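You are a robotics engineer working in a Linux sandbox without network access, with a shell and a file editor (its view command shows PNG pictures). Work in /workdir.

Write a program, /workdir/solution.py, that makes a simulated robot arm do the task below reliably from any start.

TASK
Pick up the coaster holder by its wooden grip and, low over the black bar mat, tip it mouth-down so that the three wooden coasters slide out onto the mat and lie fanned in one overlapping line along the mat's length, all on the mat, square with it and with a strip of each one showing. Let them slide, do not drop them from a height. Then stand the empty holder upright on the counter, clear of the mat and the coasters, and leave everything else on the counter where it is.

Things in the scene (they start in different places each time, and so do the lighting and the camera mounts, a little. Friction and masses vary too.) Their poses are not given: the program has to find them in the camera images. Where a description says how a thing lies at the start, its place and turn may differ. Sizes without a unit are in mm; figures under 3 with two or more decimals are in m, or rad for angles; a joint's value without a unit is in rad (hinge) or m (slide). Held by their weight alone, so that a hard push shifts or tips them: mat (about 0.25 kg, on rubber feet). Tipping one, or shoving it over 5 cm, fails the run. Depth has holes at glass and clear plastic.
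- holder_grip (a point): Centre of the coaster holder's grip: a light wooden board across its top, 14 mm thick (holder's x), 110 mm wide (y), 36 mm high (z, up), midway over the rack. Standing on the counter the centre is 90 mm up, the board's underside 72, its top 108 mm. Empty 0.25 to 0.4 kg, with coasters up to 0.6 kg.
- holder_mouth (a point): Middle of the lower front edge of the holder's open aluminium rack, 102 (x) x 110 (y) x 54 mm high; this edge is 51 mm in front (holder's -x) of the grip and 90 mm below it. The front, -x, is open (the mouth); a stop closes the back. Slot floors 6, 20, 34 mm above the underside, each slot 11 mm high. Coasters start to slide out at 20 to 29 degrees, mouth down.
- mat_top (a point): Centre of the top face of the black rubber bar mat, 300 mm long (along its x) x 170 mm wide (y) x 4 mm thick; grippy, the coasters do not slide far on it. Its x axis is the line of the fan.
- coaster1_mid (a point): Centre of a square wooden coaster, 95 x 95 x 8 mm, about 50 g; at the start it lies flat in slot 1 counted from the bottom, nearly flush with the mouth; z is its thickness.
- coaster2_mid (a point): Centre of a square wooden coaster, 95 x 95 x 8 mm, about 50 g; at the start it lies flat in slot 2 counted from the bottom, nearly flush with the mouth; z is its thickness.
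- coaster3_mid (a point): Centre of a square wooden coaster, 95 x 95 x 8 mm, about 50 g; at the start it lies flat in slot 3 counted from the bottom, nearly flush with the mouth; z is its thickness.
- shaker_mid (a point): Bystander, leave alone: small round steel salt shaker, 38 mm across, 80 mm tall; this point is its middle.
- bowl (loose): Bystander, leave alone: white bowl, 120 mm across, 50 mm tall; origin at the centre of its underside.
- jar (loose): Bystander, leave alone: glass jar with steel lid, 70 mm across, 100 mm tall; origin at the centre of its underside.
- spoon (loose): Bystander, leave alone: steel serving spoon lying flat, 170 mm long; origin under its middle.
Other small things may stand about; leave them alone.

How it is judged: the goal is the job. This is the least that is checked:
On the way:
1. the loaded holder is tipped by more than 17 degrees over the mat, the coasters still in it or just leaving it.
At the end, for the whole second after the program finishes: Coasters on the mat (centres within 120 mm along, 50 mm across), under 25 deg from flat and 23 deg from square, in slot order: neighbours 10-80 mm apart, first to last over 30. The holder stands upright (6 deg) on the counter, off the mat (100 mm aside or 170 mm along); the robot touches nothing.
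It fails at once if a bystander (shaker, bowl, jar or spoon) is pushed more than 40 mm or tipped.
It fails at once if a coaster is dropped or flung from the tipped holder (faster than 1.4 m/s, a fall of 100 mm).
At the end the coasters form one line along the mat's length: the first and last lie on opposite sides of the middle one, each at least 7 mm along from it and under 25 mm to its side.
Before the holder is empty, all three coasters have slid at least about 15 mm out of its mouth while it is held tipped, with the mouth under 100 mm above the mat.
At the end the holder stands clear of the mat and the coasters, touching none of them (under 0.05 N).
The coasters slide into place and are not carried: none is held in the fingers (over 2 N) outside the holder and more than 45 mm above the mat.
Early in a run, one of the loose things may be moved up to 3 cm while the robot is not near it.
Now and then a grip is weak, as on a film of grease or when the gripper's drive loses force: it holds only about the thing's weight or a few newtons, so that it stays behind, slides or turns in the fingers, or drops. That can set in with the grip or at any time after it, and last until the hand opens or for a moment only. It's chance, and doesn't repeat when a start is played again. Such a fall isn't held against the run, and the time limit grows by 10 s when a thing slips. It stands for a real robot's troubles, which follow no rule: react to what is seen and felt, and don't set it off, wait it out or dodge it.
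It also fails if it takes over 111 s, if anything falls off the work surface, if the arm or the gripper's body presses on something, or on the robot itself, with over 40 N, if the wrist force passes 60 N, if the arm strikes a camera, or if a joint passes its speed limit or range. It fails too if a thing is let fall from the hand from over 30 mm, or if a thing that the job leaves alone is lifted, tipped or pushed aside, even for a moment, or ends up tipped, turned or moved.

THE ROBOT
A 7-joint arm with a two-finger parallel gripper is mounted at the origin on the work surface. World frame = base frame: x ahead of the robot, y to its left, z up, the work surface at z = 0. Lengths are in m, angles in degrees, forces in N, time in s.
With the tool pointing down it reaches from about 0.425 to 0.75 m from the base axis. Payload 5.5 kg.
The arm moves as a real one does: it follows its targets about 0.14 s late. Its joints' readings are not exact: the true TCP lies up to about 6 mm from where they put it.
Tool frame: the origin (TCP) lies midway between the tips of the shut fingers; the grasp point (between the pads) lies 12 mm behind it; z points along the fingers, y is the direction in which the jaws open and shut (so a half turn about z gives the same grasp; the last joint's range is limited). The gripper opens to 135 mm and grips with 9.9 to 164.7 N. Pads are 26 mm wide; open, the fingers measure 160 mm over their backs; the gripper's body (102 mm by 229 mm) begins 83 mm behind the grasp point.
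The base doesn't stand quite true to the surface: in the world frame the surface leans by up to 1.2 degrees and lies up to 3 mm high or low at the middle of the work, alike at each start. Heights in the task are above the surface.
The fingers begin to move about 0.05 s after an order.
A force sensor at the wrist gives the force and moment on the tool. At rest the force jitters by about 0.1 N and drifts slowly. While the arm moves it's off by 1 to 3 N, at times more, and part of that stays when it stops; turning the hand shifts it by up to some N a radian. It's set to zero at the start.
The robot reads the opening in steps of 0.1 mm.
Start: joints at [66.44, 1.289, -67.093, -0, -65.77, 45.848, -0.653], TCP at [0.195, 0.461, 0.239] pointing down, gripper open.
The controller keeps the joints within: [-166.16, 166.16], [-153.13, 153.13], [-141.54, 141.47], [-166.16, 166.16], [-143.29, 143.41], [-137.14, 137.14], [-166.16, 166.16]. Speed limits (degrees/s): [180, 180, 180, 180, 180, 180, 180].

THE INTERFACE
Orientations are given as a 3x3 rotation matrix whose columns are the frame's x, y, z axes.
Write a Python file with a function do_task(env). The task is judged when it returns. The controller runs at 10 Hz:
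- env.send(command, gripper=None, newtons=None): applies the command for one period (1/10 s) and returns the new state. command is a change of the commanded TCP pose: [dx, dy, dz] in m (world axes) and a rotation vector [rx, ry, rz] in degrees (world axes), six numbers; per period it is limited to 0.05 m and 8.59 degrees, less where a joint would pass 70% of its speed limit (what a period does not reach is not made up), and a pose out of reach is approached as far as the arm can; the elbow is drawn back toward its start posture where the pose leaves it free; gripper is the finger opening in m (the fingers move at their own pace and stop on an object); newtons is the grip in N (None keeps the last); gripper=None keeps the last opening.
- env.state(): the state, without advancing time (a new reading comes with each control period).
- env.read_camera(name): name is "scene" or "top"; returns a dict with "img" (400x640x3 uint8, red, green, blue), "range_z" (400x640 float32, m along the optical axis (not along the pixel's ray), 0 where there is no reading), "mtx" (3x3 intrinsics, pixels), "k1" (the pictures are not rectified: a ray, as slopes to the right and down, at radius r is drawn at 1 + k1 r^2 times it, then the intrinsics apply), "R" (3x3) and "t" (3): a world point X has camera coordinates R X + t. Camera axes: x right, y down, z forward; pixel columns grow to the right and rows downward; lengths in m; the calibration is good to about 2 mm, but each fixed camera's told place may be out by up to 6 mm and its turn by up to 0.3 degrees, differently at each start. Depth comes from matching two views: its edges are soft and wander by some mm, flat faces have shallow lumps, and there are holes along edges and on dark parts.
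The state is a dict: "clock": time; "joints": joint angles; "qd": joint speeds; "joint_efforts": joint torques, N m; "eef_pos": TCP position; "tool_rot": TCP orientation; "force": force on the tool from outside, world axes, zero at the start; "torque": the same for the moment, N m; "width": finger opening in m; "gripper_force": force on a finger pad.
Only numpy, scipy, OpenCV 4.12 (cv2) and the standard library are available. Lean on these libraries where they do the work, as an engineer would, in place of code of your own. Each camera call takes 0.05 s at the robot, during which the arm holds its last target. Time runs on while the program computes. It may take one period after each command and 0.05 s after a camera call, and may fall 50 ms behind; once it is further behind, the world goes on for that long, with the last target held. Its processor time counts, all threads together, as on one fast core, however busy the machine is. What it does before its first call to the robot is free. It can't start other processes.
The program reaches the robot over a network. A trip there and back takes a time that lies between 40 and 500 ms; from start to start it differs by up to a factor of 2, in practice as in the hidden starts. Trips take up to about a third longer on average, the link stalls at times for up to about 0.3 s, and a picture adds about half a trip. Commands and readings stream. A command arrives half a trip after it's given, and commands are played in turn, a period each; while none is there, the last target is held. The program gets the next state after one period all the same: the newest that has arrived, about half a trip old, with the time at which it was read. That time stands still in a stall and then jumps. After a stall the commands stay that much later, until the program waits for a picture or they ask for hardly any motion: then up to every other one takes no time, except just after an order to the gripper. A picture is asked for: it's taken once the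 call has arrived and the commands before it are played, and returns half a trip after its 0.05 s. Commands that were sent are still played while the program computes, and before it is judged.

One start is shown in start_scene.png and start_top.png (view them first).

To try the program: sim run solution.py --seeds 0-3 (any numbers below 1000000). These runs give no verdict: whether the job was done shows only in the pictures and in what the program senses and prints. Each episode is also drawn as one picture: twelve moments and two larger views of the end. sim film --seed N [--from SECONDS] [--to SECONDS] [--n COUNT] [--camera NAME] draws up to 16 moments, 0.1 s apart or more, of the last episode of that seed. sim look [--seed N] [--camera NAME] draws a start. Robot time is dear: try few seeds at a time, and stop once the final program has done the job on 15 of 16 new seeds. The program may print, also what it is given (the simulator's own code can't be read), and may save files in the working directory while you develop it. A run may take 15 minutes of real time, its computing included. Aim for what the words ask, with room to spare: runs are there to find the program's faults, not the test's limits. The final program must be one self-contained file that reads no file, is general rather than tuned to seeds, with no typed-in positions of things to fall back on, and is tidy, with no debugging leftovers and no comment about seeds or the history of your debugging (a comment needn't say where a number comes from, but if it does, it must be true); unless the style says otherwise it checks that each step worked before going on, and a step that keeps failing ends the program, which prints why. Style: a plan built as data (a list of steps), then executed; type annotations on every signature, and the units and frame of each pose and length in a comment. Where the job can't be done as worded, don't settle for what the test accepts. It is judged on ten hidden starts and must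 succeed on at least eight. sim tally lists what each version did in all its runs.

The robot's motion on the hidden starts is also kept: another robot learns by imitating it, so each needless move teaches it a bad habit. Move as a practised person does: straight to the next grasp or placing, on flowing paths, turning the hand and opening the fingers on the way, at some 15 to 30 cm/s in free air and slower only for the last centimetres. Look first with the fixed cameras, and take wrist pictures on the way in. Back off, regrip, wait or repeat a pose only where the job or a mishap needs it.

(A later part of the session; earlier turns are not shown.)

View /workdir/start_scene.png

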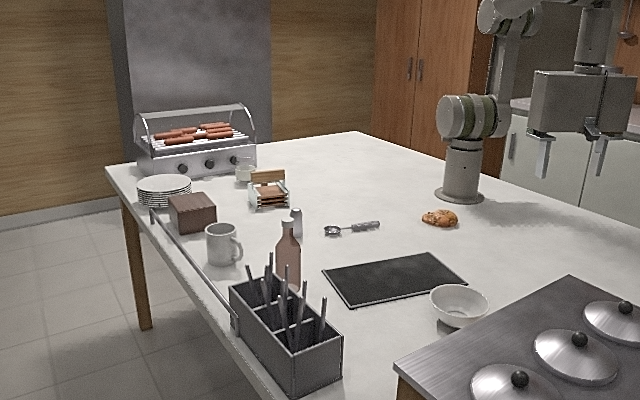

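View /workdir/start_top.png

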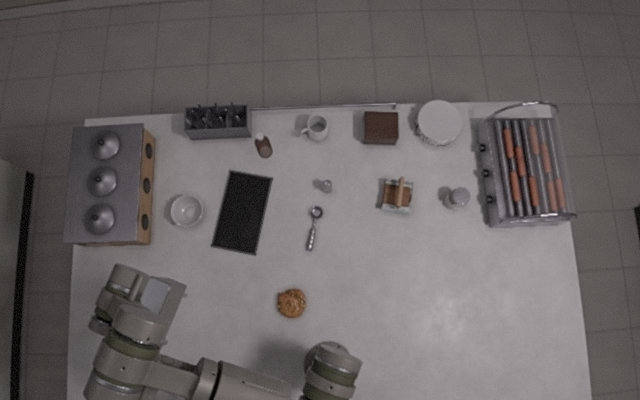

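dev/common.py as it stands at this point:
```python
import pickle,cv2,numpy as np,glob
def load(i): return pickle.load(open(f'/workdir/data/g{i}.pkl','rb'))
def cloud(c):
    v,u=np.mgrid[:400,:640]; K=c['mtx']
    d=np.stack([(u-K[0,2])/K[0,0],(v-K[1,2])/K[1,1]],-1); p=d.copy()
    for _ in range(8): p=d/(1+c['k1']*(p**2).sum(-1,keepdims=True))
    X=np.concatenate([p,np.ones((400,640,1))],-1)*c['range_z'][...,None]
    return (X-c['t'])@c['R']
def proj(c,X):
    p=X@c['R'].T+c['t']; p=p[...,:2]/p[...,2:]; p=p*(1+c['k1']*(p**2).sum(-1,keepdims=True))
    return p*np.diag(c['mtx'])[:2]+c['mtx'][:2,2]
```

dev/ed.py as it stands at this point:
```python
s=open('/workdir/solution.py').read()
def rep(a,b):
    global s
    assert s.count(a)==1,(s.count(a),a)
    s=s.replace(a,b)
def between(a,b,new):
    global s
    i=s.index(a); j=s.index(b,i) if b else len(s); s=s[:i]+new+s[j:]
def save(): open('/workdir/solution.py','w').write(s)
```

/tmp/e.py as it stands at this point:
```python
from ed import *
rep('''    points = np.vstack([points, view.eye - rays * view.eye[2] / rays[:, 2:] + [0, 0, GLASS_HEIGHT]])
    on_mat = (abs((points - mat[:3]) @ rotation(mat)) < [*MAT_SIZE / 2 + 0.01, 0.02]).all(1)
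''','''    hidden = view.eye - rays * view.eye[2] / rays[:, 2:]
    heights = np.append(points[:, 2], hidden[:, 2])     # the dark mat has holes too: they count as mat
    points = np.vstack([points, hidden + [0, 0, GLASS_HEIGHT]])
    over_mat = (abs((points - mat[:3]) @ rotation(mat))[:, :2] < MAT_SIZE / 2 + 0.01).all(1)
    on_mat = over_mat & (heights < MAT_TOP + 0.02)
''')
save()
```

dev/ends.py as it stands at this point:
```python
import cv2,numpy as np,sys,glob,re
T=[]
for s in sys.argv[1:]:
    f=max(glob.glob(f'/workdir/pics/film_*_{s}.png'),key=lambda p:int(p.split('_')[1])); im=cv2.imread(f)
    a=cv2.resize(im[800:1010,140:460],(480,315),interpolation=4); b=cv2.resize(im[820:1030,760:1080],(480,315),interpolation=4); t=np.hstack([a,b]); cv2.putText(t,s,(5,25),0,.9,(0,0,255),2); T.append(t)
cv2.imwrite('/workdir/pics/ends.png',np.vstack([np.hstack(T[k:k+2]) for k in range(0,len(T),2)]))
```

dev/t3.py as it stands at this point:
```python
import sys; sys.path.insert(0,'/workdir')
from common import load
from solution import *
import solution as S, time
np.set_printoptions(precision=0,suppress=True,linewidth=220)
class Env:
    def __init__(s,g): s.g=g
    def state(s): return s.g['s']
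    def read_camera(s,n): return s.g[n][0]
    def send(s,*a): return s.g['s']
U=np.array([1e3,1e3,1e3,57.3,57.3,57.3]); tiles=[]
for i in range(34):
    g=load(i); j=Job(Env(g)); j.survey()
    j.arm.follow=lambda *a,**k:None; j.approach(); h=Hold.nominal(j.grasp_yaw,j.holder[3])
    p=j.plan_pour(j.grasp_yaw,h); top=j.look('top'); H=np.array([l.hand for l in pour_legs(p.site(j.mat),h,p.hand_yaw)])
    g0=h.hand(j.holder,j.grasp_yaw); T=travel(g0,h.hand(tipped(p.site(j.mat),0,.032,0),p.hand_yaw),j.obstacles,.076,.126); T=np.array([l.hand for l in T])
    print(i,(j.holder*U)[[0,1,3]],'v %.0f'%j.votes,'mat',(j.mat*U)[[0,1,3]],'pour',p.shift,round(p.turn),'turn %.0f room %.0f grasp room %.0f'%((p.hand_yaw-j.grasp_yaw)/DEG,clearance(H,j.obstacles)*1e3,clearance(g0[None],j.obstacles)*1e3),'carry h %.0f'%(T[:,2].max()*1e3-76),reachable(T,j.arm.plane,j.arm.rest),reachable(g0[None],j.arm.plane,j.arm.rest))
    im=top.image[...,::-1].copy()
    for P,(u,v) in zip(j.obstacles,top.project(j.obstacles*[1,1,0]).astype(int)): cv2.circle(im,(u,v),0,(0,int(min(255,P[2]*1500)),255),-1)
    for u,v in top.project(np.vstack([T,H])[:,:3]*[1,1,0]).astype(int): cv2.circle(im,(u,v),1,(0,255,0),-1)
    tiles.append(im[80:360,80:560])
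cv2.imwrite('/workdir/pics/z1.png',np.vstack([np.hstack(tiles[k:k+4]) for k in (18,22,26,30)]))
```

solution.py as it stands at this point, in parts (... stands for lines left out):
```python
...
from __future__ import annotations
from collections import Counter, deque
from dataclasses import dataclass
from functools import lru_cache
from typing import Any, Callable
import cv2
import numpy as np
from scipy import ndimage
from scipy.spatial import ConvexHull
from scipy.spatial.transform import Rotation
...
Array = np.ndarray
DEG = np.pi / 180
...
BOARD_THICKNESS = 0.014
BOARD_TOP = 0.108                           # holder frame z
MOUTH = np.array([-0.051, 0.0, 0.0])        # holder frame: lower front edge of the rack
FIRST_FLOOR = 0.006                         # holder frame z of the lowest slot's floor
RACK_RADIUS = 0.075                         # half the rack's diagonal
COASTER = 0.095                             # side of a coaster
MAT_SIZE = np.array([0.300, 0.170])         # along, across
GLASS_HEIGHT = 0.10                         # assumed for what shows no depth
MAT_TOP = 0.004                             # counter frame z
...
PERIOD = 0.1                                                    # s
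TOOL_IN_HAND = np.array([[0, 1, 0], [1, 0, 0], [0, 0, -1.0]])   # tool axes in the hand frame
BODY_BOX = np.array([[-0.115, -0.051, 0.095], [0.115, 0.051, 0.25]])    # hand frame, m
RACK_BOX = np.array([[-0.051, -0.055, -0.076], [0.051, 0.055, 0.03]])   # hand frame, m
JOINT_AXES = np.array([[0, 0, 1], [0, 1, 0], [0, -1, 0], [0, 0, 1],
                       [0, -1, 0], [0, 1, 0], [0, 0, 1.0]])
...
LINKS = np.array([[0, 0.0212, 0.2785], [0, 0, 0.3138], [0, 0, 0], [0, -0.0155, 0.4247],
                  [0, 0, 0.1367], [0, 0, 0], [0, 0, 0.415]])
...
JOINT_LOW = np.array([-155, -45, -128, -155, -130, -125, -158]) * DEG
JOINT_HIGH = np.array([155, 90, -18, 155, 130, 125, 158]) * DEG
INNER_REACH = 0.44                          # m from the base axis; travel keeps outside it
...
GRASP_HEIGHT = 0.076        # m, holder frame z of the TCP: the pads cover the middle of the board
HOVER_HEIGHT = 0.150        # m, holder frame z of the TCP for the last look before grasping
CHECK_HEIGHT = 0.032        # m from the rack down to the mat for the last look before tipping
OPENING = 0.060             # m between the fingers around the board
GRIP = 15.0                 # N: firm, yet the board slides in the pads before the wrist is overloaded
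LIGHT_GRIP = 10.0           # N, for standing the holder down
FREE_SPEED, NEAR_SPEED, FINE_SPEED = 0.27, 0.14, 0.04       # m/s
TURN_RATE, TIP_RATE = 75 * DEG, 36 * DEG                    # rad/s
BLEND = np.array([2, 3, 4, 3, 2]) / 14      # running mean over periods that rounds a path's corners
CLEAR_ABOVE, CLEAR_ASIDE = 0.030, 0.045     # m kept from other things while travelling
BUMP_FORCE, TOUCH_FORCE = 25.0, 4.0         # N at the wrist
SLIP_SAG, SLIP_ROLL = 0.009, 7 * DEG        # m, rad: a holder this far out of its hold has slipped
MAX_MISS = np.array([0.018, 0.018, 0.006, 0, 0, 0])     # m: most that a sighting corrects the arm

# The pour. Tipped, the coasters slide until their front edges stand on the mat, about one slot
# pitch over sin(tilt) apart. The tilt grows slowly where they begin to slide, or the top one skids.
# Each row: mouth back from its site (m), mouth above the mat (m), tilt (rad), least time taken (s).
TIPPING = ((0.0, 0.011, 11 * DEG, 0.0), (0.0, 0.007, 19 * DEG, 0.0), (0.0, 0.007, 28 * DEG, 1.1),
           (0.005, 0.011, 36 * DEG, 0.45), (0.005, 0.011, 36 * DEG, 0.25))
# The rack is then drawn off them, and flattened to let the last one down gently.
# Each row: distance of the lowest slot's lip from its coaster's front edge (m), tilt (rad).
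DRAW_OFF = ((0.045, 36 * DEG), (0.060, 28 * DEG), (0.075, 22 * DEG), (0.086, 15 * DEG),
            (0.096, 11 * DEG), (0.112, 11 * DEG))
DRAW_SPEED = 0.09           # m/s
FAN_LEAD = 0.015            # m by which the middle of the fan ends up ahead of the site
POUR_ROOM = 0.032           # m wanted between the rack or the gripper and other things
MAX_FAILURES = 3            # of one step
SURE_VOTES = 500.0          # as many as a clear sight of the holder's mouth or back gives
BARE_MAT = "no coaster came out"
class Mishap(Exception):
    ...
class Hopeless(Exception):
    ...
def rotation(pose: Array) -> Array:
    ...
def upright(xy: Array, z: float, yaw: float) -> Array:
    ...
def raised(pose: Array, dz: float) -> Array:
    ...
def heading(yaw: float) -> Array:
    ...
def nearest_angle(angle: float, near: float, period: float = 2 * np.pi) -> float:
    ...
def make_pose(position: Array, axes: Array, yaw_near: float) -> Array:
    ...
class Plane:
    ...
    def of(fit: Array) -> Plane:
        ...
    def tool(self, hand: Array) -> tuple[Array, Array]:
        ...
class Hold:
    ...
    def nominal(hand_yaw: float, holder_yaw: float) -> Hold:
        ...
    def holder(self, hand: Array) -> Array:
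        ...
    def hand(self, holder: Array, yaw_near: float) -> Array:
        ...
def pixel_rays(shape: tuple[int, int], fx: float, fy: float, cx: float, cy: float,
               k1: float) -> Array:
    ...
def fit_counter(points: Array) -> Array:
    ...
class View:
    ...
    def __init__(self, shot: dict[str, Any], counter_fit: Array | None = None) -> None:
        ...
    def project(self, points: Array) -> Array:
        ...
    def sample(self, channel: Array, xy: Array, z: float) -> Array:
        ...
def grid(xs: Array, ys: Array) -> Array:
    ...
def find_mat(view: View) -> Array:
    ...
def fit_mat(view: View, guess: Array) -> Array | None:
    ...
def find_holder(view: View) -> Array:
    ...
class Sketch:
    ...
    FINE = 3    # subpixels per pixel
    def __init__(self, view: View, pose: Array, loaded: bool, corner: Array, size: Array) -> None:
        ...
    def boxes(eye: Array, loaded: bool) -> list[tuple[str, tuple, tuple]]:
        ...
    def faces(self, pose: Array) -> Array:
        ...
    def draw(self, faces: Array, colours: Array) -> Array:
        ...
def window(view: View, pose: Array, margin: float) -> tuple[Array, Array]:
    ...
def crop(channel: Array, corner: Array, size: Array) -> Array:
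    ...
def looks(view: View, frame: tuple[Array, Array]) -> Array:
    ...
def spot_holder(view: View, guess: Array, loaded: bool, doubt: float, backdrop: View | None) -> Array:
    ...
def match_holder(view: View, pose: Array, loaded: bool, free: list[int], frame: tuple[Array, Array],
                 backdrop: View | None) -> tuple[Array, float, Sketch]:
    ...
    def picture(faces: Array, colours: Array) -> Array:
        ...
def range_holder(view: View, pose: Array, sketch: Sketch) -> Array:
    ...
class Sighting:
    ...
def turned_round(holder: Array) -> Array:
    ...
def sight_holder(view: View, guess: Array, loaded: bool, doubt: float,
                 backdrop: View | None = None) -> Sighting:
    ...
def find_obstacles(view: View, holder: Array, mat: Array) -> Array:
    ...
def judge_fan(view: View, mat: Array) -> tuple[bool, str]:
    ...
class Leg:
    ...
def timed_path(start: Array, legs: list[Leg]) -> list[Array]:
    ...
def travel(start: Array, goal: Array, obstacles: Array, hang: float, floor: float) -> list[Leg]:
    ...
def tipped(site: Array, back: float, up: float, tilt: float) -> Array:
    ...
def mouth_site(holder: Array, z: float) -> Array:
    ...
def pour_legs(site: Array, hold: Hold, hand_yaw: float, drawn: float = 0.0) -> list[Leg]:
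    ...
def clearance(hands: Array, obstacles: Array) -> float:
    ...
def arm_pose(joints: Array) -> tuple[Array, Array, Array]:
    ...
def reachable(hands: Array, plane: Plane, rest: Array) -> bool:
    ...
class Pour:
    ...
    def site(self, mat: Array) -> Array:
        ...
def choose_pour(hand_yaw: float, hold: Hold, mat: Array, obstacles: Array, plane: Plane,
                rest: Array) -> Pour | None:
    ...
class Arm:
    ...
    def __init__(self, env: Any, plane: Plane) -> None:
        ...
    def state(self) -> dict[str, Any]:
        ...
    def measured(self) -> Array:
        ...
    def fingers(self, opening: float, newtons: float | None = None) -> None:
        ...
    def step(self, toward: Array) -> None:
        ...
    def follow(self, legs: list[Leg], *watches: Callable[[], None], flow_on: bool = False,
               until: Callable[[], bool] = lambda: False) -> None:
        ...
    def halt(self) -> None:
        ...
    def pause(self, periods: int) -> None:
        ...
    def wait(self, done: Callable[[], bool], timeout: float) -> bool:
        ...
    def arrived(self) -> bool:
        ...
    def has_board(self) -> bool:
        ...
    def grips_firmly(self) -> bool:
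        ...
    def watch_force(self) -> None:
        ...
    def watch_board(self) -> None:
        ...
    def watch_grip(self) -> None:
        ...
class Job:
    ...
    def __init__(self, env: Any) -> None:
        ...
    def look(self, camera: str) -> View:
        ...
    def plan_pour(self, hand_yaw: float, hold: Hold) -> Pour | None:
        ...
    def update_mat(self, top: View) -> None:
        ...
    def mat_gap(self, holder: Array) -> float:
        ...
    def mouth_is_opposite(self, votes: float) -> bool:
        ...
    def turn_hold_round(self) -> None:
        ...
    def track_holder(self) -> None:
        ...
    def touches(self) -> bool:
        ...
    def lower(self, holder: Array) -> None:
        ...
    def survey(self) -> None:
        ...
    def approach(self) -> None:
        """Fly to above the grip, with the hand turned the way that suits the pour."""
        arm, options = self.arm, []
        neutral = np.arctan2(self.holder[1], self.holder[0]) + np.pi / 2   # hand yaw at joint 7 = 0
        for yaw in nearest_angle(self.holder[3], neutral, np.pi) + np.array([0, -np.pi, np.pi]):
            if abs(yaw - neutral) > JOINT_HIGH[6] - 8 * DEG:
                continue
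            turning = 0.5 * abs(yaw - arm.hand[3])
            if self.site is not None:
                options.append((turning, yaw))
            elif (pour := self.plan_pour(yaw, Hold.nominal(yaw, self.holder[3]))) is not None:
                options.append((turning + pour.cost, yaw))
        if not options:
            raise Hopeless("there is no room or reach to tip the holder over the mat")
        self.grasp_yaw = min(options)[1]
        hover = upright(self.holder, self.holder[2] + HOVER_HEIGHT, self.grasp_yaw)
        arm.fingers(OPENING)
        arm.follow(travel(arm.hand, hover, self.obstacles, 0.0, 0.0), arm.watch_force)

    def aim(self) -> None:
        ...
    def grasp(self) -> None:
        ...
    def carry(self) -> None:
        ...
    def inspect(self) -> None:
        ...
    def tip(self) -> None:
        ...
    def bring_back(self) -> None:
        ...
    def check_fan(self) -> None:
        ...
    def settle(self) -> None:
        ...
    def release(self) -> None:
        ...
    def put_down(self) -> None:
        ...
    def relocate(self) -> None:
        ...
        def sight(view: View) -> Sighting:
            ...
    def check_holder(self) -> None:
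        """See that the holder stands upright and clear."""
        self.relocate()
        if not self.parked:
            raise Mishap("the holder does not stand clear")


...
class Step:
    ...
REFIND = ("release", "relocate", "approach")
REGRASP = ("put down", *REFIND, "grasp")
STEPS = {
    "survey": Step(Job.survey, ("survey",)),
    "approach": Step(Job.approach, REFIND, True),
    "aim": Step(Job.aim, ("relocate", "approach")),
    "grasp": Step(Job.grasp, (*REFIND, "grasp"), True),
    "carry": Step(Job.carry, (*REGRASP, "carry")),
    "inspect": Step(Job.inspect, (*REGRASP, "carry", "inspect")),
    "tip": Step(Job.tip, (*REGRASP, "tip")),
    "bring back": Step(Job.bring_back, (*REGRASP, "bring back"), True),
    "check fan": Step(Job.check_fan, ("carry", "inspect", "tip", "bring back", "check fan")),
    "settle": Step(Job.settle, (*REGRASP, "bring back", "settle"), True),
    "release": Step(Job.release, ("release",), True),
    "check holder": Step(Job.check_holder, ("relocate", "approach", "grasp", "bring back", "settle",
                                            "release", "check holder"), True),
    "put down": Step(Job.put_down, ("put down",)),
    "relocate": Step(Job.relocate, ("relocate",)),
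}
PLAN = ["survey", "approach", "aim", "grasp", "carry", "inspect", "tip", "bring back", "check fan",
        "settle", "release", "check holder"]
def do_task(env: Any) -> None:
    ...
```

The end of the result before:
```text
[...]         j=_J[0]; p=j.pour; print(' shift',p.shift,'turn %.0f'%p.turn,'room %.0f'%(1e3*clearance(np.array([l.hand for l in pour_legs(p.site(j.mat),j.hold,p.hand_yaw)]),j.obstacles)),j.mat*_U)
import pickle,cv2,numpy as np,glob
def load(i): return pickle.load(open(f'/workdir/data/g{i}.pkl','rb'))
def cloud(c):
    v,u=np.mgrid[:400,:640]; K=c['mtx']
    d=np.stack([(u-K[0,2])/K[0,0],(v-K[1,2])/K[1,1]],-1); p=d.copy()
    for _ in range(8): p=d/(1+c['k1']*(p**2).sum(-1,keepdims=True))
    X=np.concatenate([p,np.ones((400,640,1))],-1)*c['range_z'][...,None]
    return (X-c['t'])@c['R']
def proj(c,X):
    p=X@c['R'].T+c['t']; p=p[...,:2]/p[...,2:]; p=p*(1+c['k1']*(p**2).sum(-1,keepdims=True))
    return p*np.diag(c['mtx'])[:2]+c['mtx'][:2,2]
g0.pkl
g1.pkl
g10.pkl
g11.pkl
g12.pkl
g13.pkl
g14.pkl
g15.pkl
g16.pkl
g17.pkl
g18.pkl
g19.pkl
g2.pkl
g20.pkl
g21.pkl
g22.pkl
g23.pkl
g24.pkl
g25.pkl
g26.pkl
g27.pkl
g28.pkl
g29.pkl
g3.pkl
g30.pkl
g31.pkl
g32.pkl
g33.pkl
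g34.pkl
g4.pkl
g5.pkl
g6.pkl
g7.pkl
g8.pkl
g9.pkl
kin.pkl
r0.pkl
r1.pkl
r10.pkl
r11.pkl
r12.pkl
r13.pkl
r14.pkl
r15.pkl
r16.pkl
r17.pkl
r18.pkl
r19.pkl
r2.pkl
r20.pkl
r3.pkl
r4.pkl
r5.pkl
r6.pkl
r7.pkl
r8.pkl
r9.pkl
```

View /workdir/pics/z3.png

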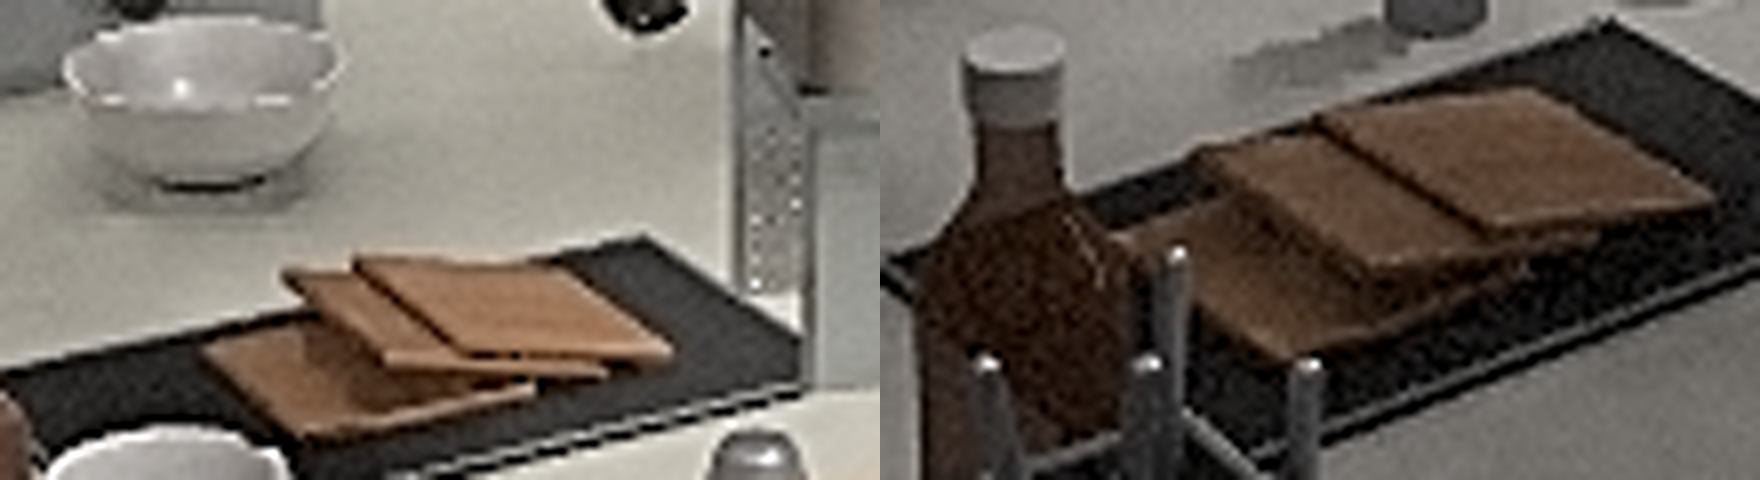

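```bash
cd /workdir/dev && cat > t10.py <<'EOF'
import sys; sys.path.insert(0,'/workdir')
from common import *
from solution import *
np.set_printoptions(precision=0,suppress=True,linewidth=220)
U=np.array([1e3,1e3,1e3,57.3,57.3,57.3])
class Env:
    def __init__(s,g): s.g=g
    def state(s): return s.g['s']
    def read_camera(s,n): return s.g[n][0]
def t(f):
    try: return f()
    except Mishap as m: return str(m)
for i in range(35):
    g=load(i); j=Job(Env(g)); j.survey(); v=j.look('scene')
    e=(v.eye-j.holder[:3])@rotation(j.holder); a=np.degrees(np.arctan2(abs(e[0]),abs(e[1])))
    r=t(lambda:(find_holder(v)-j.holder)[:2]*1e3)
    print('g',i,'off edge %.0f'%a,r)
for i in range(21):
    log,pics=pickle.load(open(f'/workdir/data/r{i}.pkl','rb'))
    sc=[p for n,k,p in pics if n=='scene']
    v=View(sc[-1],View(sc[0]).counter_fit); st=log[-1][0]
    R=st['tool_rot']@TOOL_IN_HAND.T; gs=upright(st['eef_pos'],0,np.arctan2(R[1,0],R[0,0]))
    e=(v.eye-gs[:3])@rotation(gs); a=np.degrees(np.arctan2(abs(e[0]),abs(e[1])))
    print('r',i,'off edge %.0f'%a,t(lambda:(find_holder(v)-gs)[:2]*1e3),t(lambda:(sight_holder(v,gs,False,.025).ranged-gs)*U))
EOF
OMP_NUM_THREADS=1 python3 t10.py
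```

```text
g 0 off edge 69 [-1. -4.]
g 1 off edge 78 [4. 0.]
g 2 off edge 27 [-3.  1.]
g 3 off edge 48 [5. 9.]
g 4 off edge 9 [8. 9.]
g 5 off edge 65 [5. 2.]
g 6 off edge 29 [9. 2.]
g 7 off edge 18 [11. 11.]
g 8 off edge 22 [4. 9.]
g 9 off edge 74 [-2.  2.]
g 10 off edge 32 [5. 8.]
g 11 off edge 10 [8. 9.]
g 12 off edge 34 [1. 4.]
g 13 off edge 66 [ 4. -2.]
g 14 off edge 86 [5. 6.]
g 15 off edge 49 [16.  5.]
g 16 off edge 14 [0. 4.]
g 17 off edge 47 [7. 9.]
g 18 off edge 15 [5. 8.]
g 19 off edge 66 [-1.  3.]
g 20 off edge 25 [7. 7.]
g 21 off edge 43 [ 2. -1.]
g 22 off edge 38 [-2.  8.]
g 23 off edge 4 [ 7. 17.]
g 24 off edge 73 [8. 0.]
g 25 off edge 72 [1. 5.]
g 26 off edge 15 [11. 20.]
g 27 off edge 38 [ 6. 13.]
g 28 off edge 44 [8. 6.]
g 29 off edge 63 [1. 8.]
g 30 off edge 75 [5. 5.]
g 31 off edge 33 [6. 1.]
g 32 off edge 33 [5. 4.]
g 33 off edge 65 [3. 4.]
g 34 off edge 57 [ 0. -5.]
r 0 off edge 27 [3. 1.] [-2. -4. -1. -1. -0. -0.]
r 1 off edge 10 [ 5. 10.] [-6. -3.  2. -1. -0. -0.]
r 2 off edge 14 [15. 24.] [ 6.  5. -2. -1.  0.  0.]
r 3 off edge 74 [-2.  8.] [-4.  4. -1. -1.  0.  0.]
r 4 off edge 18 [ 8. 12.] [ 1.  1. -3. -1.  0.  0.]
r 5 off edge 74 [-0.  9.] [-3.  4. -1. -2.  0.  0.]
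r 6 off edge 18 [10. 14.] [ 2.  2. -2. -1.  0.  0.]
r 7 off edge 53 [9. 8.] [ 8.  4.  1. -1.  0.  0.]
r 8 off edge 24 [11. 13.] [ 6.  3. -3. -1.  0.  0.]
r 9 off edge 35 [11. 13.] [ 7.  5.  1. -1.  0.  0.]
r 10 off edge 34 [ 5. -0.] [-1. -4.  2. -1. -0. -0.]
r 11 off edge 74 [-1.  9.] [-3.  5.  0. -2.  0.  0.]
r 12 off edge 24 [15. 13.] [ 7.  4. -2. -1.  0.  0.]
r 13 off edge 35 [11. 17.] [ 6.  5.  1. -1.  0.  0.]
r 14 off edge 53 [10. 10.] [ 6.  3. -0. -1.  0.  0.]
r 15 off edge 48 [9. 8.] [ 6.  1.  0. -0. -0. -0.]
r 16 off edge 65 [ 7. -2.] [ 5. -6.  1.  1. -0. -0.]
r 17 off edge 43 [ 7. 10.] [ 3.  5. -2. -2. -0. -0.]
r 18 off edge 19 [ 6. 10.] [-5. -5.  0.  0. -0. -0.]
r 19 off edge 17 [10. 16.] [ 4.  6. -4. -0.  0.  0.]
r 20 off edge 52 [-4.  7.] [-8.  2. -1. -1. -0. -0.]
```

```bash
cd /workdir && cat solution.py dev/wrap.py > dev/run.py && sim run dev/run.py --seeds 111 2>&1 | tail -14; cd dev; cat > t11.py <<'EOF'
import sys; sys.path.insert(0,'/workdir')
from common import *
from solution import *
np.set_printoptions(precision=0,suppress=True,linewidth=220)
U=np.array([1e3,1e3,1e3,57.3,57.3,57.3])
def t(f):
    try: return f()
    except Mishap as m: return str(m)
log,pics=pickle.load(open(f'/workdir/data/r21.pkl','rb'))
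print([(n,k) for n,k,p in pics])
sc=[(k,p) for n,k,p in pics if n=='scene']
k,p=sc[-2]
v=View(p,View(sc[0][1]).counter_fit); st=log[k-1][0]
R=st['tool_rot']@TOOL_IN_HAND.T; gs=upright(st['eef_pos'],0,np.arctan2(R[1,0],R[0,0]))
print(t(lambda:(find_holder(v)-gs)*U),t(lambda:(sight_holder(v,find_holder(v),False,.025).ranged-gs)*U),t(lambda:(sight_holder(v,gs,False,.025).ranged-gs)*U))
fr=window(v,gs,.06)
a=crop(v.image,*fr)[...,::-1]; z=crop(v.points[...,2]*v.valid,*fr); b=cv2.applyColorMap(np.clip(z*1800,0,255).astype(np.uint8),2); b[~crop(v.valid,*fr)]=0
cv2.imwrite('/workdir/pics/z3.png',cv2.resize(np.hstack([a,b]),None,fx=8,fy=8,interpolation=0))
EOF
python3 t11.py
```

View /workdir/pics/z3.png

```text
seed 111: ran (25.75 s, 0.21 s of it while the program computed)
  peaks (forces smoothed over 0.04 s; joint_speed as a share of its limit): {'wrist_N': 7.24, 'joint_speed': 0.35}
  printed:
      aim [ 1.3 -0.6  0.   1.1  0.   0. ] qd 3.3 z 1.4 votes 5 prior 83
      inspect [ 1.2  7.7 -2.2  0.   0.   1.3] qd 0.1 z 34.6 votes 495 prior 44
      check holder [ 4.7  8.8  0.  -0.6  0.   0. ] qd 1.4 z -3.3 votes 63 prior 270
    Done: the coasters cover 144 x 102 mm, 31 mm inside the mat's edge. The holder stands clear.
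    log 21 | survey 0.9, approach 4.8, aim 5.3, grasp 7.0, carry 10.2, inspect 11.1, tip 14.9, bring back 18.5, check fan 19.0, settle 19.0, release 20.2, check holder 23.4
     shift 0.0 turn 0 room 62 [585.8 234.4   4.    5.2   0.    0. ]
seed 111 drawn, picture: /workdir/pics/film_74_111.png
1 run
[('top', 0), ('scene', 0), ('scene', 39), ('top', 51), ('scene', 86), ('top', 160), ('scene', 172), ('top', 194), ('scene', 194), ('top', 194)]
no upright holder is in view no upright holder is in view [ 3.  3.  2. -1.  0.  0.]
```

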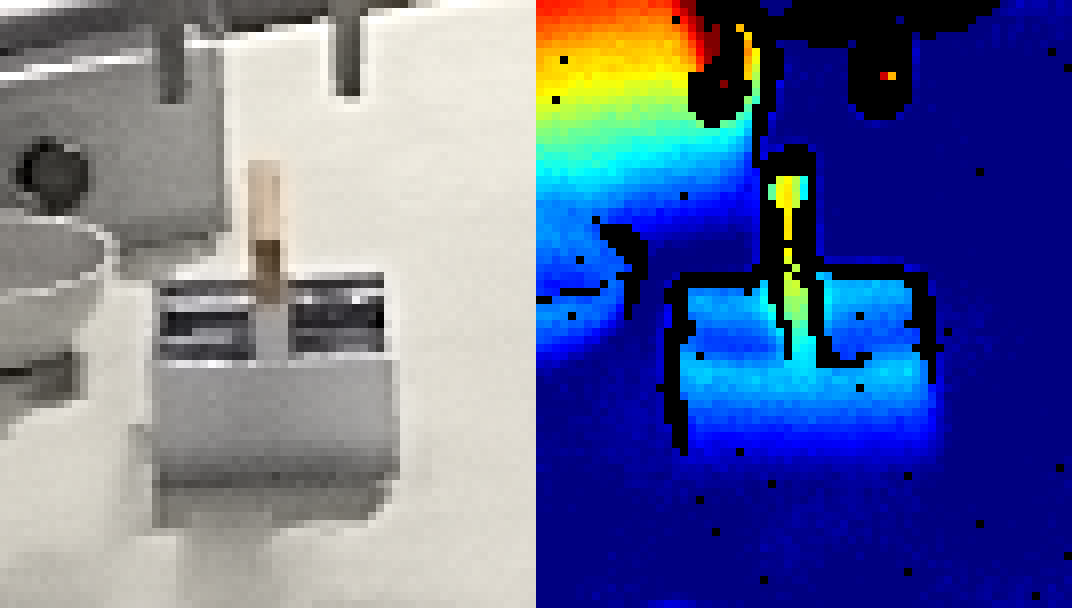

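```bash
cd /workdir/dev && cat > /tmp/e.py <<'EOF'
from ed import *
rep('''        """See that the holder stands upright and clear."""
        self.relocate()
        if not self.parked:
''','''        """See that the holder stands upright where it was put, or else somewhere clear."""
        expected = upright(self.home, 0.0, self.holder[3]) + self.scene_bias
        try:
            error = (sight_holder(self.look("scene"), expected, False, 0.025).ranged - expected)[:4]
            self.parked = bool((abs(error) < IN_PLACE).all())
        except Mishap:
            self.parked = False
        if not self.parked:
            self.relocate()
        if not self.parked:
''')
rep('''
# The pour. Tipped,''','''IN_PLACE = np.array([0.018, 0.018, 0.008, 8 * DEG])     # m, m, m, rad: seen this near, it stands as put

# The pour. Tipped,''')
save()
EOF
PYTHONPATH=. python3 /tmp/e.py; cd ..; sed -n 64,74p solution.py; awk 'length>105' solution.py; python3 -c "import solution"; sim run solution.py --seeds 111,114,115,116,117 --film 2>&1 | tail -40
```

```text
TURN_RATE, TIP_RATE = 75 * DEG, 36 * DEG                    # rad/s
BLEND = np.array([2, 3, 4, 3, 2]) / 14      # running mean over periods that rounds a path's corners
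CLEAR_ABOVE, CLEAR_ASIDE = 0.030, 0.045     # m kept from other things while travelling
BUMP_FORCE, TOUCH_FORCE = 25.0, 4.0         # N at the wrist
SLIP_SAG, SLIP_ROLL = 0.009, 7 * DEG        # m, rad: a holder this far out of its hold has slipped
MAX_MISS = np.array([0.018, 0.018, 0.006, 0, 0, 0])     # m: most that a sighting corrects the arm
IN_PLACE = np.array([0.018, 0.018, 0.008, 8 * DEG])     # m, m, m, rad: seen this near, it stands as put

# The pour. Tipped, the coasters slide until their front edges stand on the mat, about one slot
# pitch over sin(tilt) apart. The tilt grows slowly where they begin to slide, or the top one skids.
# Each row: mouth back from its site (m), mouth above the mat (m), tilt (rad), least time taken (s).
seed 111: ran (22.13 s, 0.19 s of it while the program computed)
  peaks (forces smoothed over 0.04 s; joint_speed as a share of its limit): {'wrist_N': 7.25, 'joint_speed': 0.35}
  printed:
    Done: the coasters cover 144 x 104 mm, 31 mm inside the mat's edge. The holder stands clear.
seed 114: ran (27.89 s, 0.28 s of it while the program computed)
  peaks (forces smoothed over 0.04 s; joint_speed as a share of its limit): {'wrist_N': 6.72, 'joint_speed': 0.4}
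  printed:
    'carry' failed: the holder slipped out of the fingers. Recovering.
    Done: the coasters cover 148 x 104 mm, 31 mm inside the mat's edge. The holder stands clear.
seed 115: ran (20.85 s, 0.18 s of it while the program computed)
  peaks (forces smoothed over 0.04 s; joint_speed as a share of its limit): {'wrist_N': 6.7, 'joint_speed': 0.19}
  printed:
    Done: the coasters cover 156 x 106 mm, 29 mm inside the mat's edge. The holder stands clear.
seed 116: ran (20.85 s, 0.19 s of it while the program computed)
  peaks (forces smoothed over 0.04 s; joint_speed as a share of its limit): {'wrist_N': 6.76, 'joint_speed': 0.35}
  printed:
    Done: the coasters cover 164 x 104 mm, 33 mm inside the mat's edge. The holder stands clear.
seed 117: ran (21.99 s, 0.16 s of it while the program computed)
  peaks (forces smoothed over 0.04 s; joint_speed as a share of its limit): {'wrist_N': 21.49, 'joint_speed': 0.31}
  printed:
    Done: the coasters cover 156 x 102 mm, 27 mm inside the mat's edge. The holder stands clear.
seed 111 drawn, picture: /workdir/pics/film_79_111.png
seed 114 drawn, picture: /workdir/pics/film_79_114.png
seed 115 drawn, picture: /workdir/pics/film_79_115.png
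seed 116 drawn, picture: /workdir/pics/film_79_116.png
seed 117 drawn, picture: /workdir/pics/film_79_117.png
5 run
```

```bash
cd /workdir && sim film --seed 114 --from 6 --to 18 --n 16; python3 dev/ends.py 111 114 115 116 117 109
```

View /workdir/pics/ends.png

```text
picture: /workdir/pics/part_23_114.png
```

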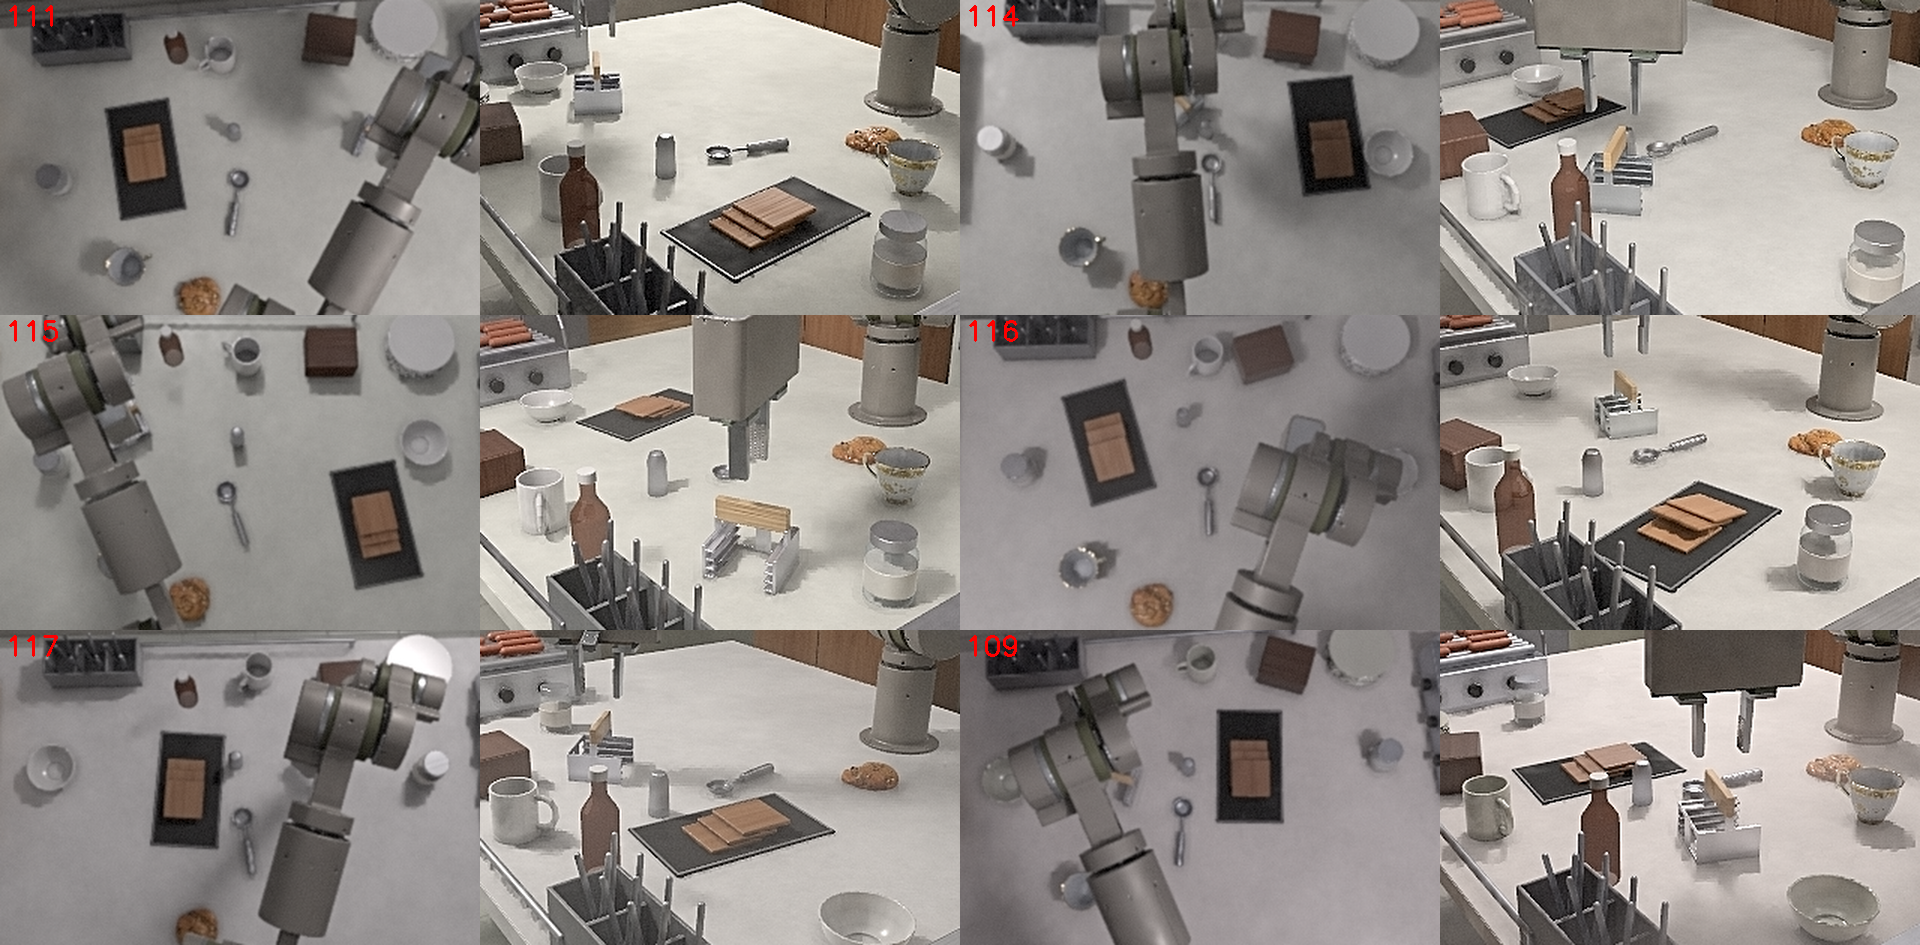

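View /workdir/pics/part_23_114.png

View /workdir/pics/film_79_114.png

```bash
cd /workdir && sim tally | tail -30
```

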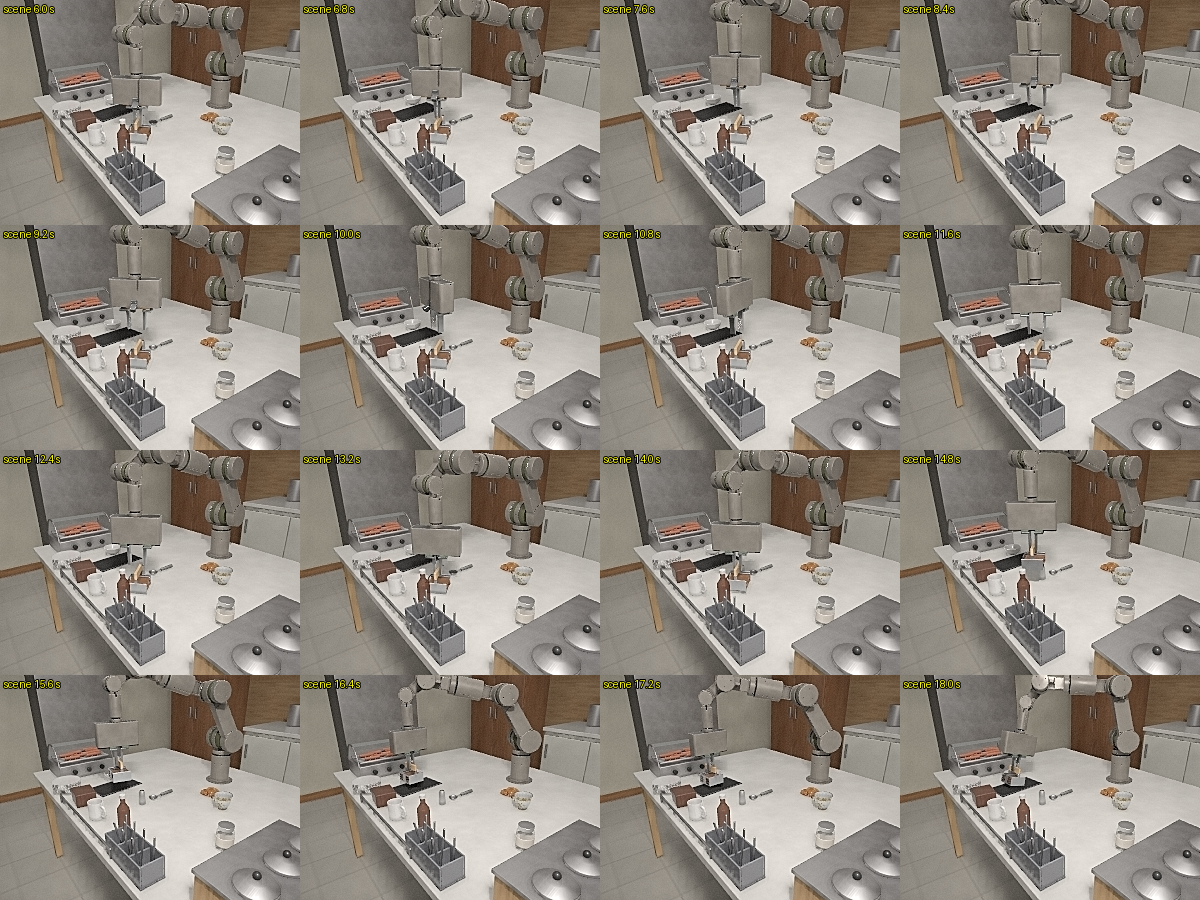

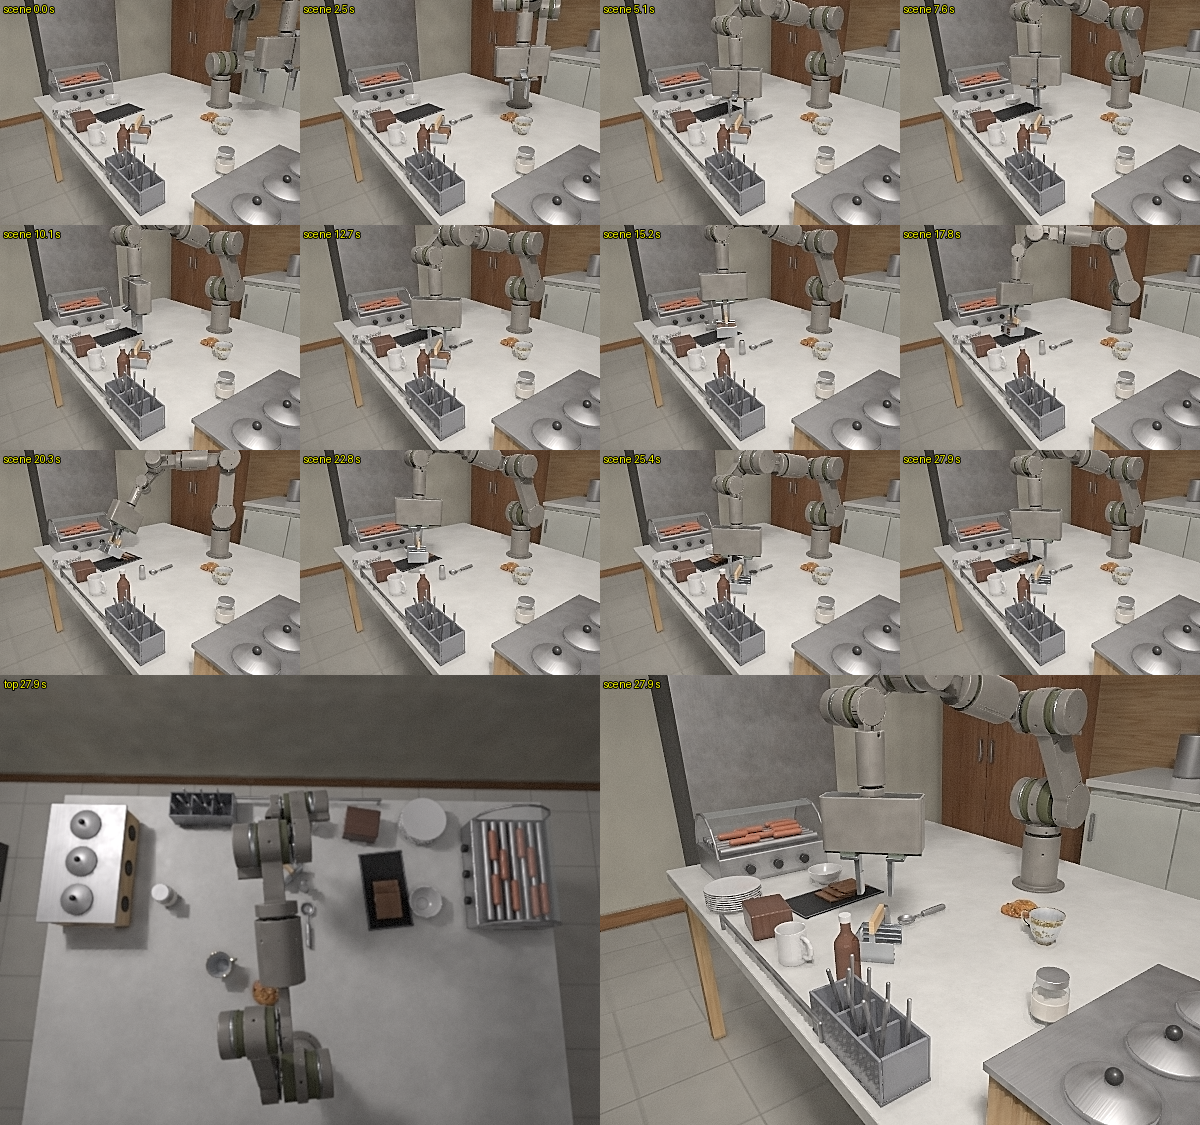

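```text
versions 1-6: 47 runs
version 7, dev/run.py: 4 runs, on seeds 9,14,27,29; peak wrist force 19 N, highest fall 5 mm, largest shift of a thing to be left alone 0 mm
version 8, dev/fault.py: 1 runs, on seeds 3; peak wrist force 17 N, highest fall 3 mm, largest shift of a thing to be left alone 0 mm
version 9, dev/fault.py: 1 runs, on seeds 5; peak wrist force 20 N, highest fall 76 mm, largest shift of a thing to be left alone 0 mm
version 10, dev/fault.py: 1 runs, on seeds 16; peak wrist force 25 N, highest fall 4 mm, largest shift of a thing to be left alone 0 mm
version 11, dev/fault.py: 1 runs, on seeds 22; peak wrist force 63 N, highest fall 7 mm, largest shift of a thing to be left alone 0 mm
version 12, dev/fault.py: 1 runs, on seeds 25; peak wrist force 11 N, highest fall 59 mm, largest shift of a thing to be left alone 0 mm
version 13, dev/fault.py: 1 runs, on seeds 24; peak wrist force 11 N, highest fall 4 mm, largest shift of a thing to be left alone 0 mm
version 14, dev/fault.py: 1 runs, on seeds 22; peak wrist force 28 N, highest fall 9 mm, largest shift of a thing to be left alone 0 mm
version 15, solution.py: 10 runs, on seeds 100-109; peak wrist force 21 N, highest fall 6 mm, largest shift of a thing to be left alone 0 mm
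version 16, solution.py: 5 runs, on seeds 105,110-113; peak wrist force 10 N, highest fall 5 mm, largest shift of a thing to be left alone 0 mm
version 17, dev/run.py: 1 runs, on seeds 111; peak wrist force 7 N, highest fall 4 mm, largest shift of a thing to be left alone 0 mm
version 18, solution.py as it stands: 5 runs, on seeds 111,114-117; peak wrist force 22 N, highest fall 6 mm, largest shift of a thing to be left alone 0 mm
```

```bash
cd /workdir/dev && python3 - <<'EOF'
import pickle,numpy as np
for i in range(8,22):
    log,pics=pickle.load(open(f'/workdir/data/r{i}.pkl','rb'))
    F=np.array([l[0]['force'] for l in log]); k=np.linalg.norm(F,axis=1).argmax(); s=log[k][0]
    print(i,k,len(log),F[k].round(1),'z %.3f tilt %.0f'%(s['eef_pos'][2],np.degrees(np.arccos(-s['tool_rot'][2,2]))))
EOF
OMP_NUM_THREADS=1 python3 t3.py > /tmp/a.txt
cat > /tmp/e.py <<'EOF'
from ed import *
rep('''        for yaw in nearest_angle(self.holder[3], neutral, np.pi)''','''        on_the_way = np.linalg.norm((self.holder - arm.hand)[:2]) / FREE_SPEED * TURN_RATE    # rad
        for yaw in nearest_angle(self.holder[3], neutral, np.pi)''')
rep('''            turning = 0.5 * abs(yaw - arm.hand[3])
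''','''            turn = abs(yaw - arm.hand[3])
            turning = 0.5 * turn + 0.6 * max(0.0, turn - on_the_way)    # turning on the spot costs more
''')
save()
EOF
PYTHONPATH=. python3 /tmp/e.py; OMP_NUM_THREADS=1 python3 t3.py > /tmp/b.txt; diff /tmp/a.txt /tmp/b.txt; cd ..; sim film --seed 117 --from 10 --to 21 --n 16
```

```text
8 50 150 [-4.6  3.2 10.2] z 0.079 tilt 1
9 33 142 [-2.2 -0.5  8.7] z 0.071 tilt 1
10 137 148 [-0.4 -4.3 16. ] z 0.074 tilt 1
11 148 158 [-4.6  1.9 18.4] z 0.070 tilt 1
12 50 156 [-4.6  3.2 10.1] z 0.079 tilt 1
13 35 154 [-2.1 -0.5  8.8] z 0.071 tilt 1
14 35 149 [-4.6  0.2 14. ] z 0.074 tilt 1
15 36 180 [-5.2 -0.8 15.8] z 0.076 tilt 1
16 191 201 [-5.6 -1.5 19.5] z 0.074 tilt 1
17 107 218 [-11.    1.3  23.3] z 0.088 tilt 3
18 51 285 [-2.2  0.8 11.3] z 0.074 tilt 1
19 38 239 [-2.6  1.9 10.2] z 0.072 tilt 1
20 134 253 [ 6.   8.4 26.4] z 0.080 tilt 1
21 162 194 [0.6 2.2 7.1] z 0.077 tilt 1
20c20
< 19 [ 520.  364. -164.] v 523 mat [ 577. -264.  -15.] pour 0.015 0 turn 149 room 25 grasp room 70 carry h 110 True True
---
> 19 [ 520.  364. -164.] v 523 mat [ 577. -264.  -15.] pour 0.015 0 turn -211 room 25 grasp room 70 carry h 110 True True
picture: /workdir/pics/part_24_117.png
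```

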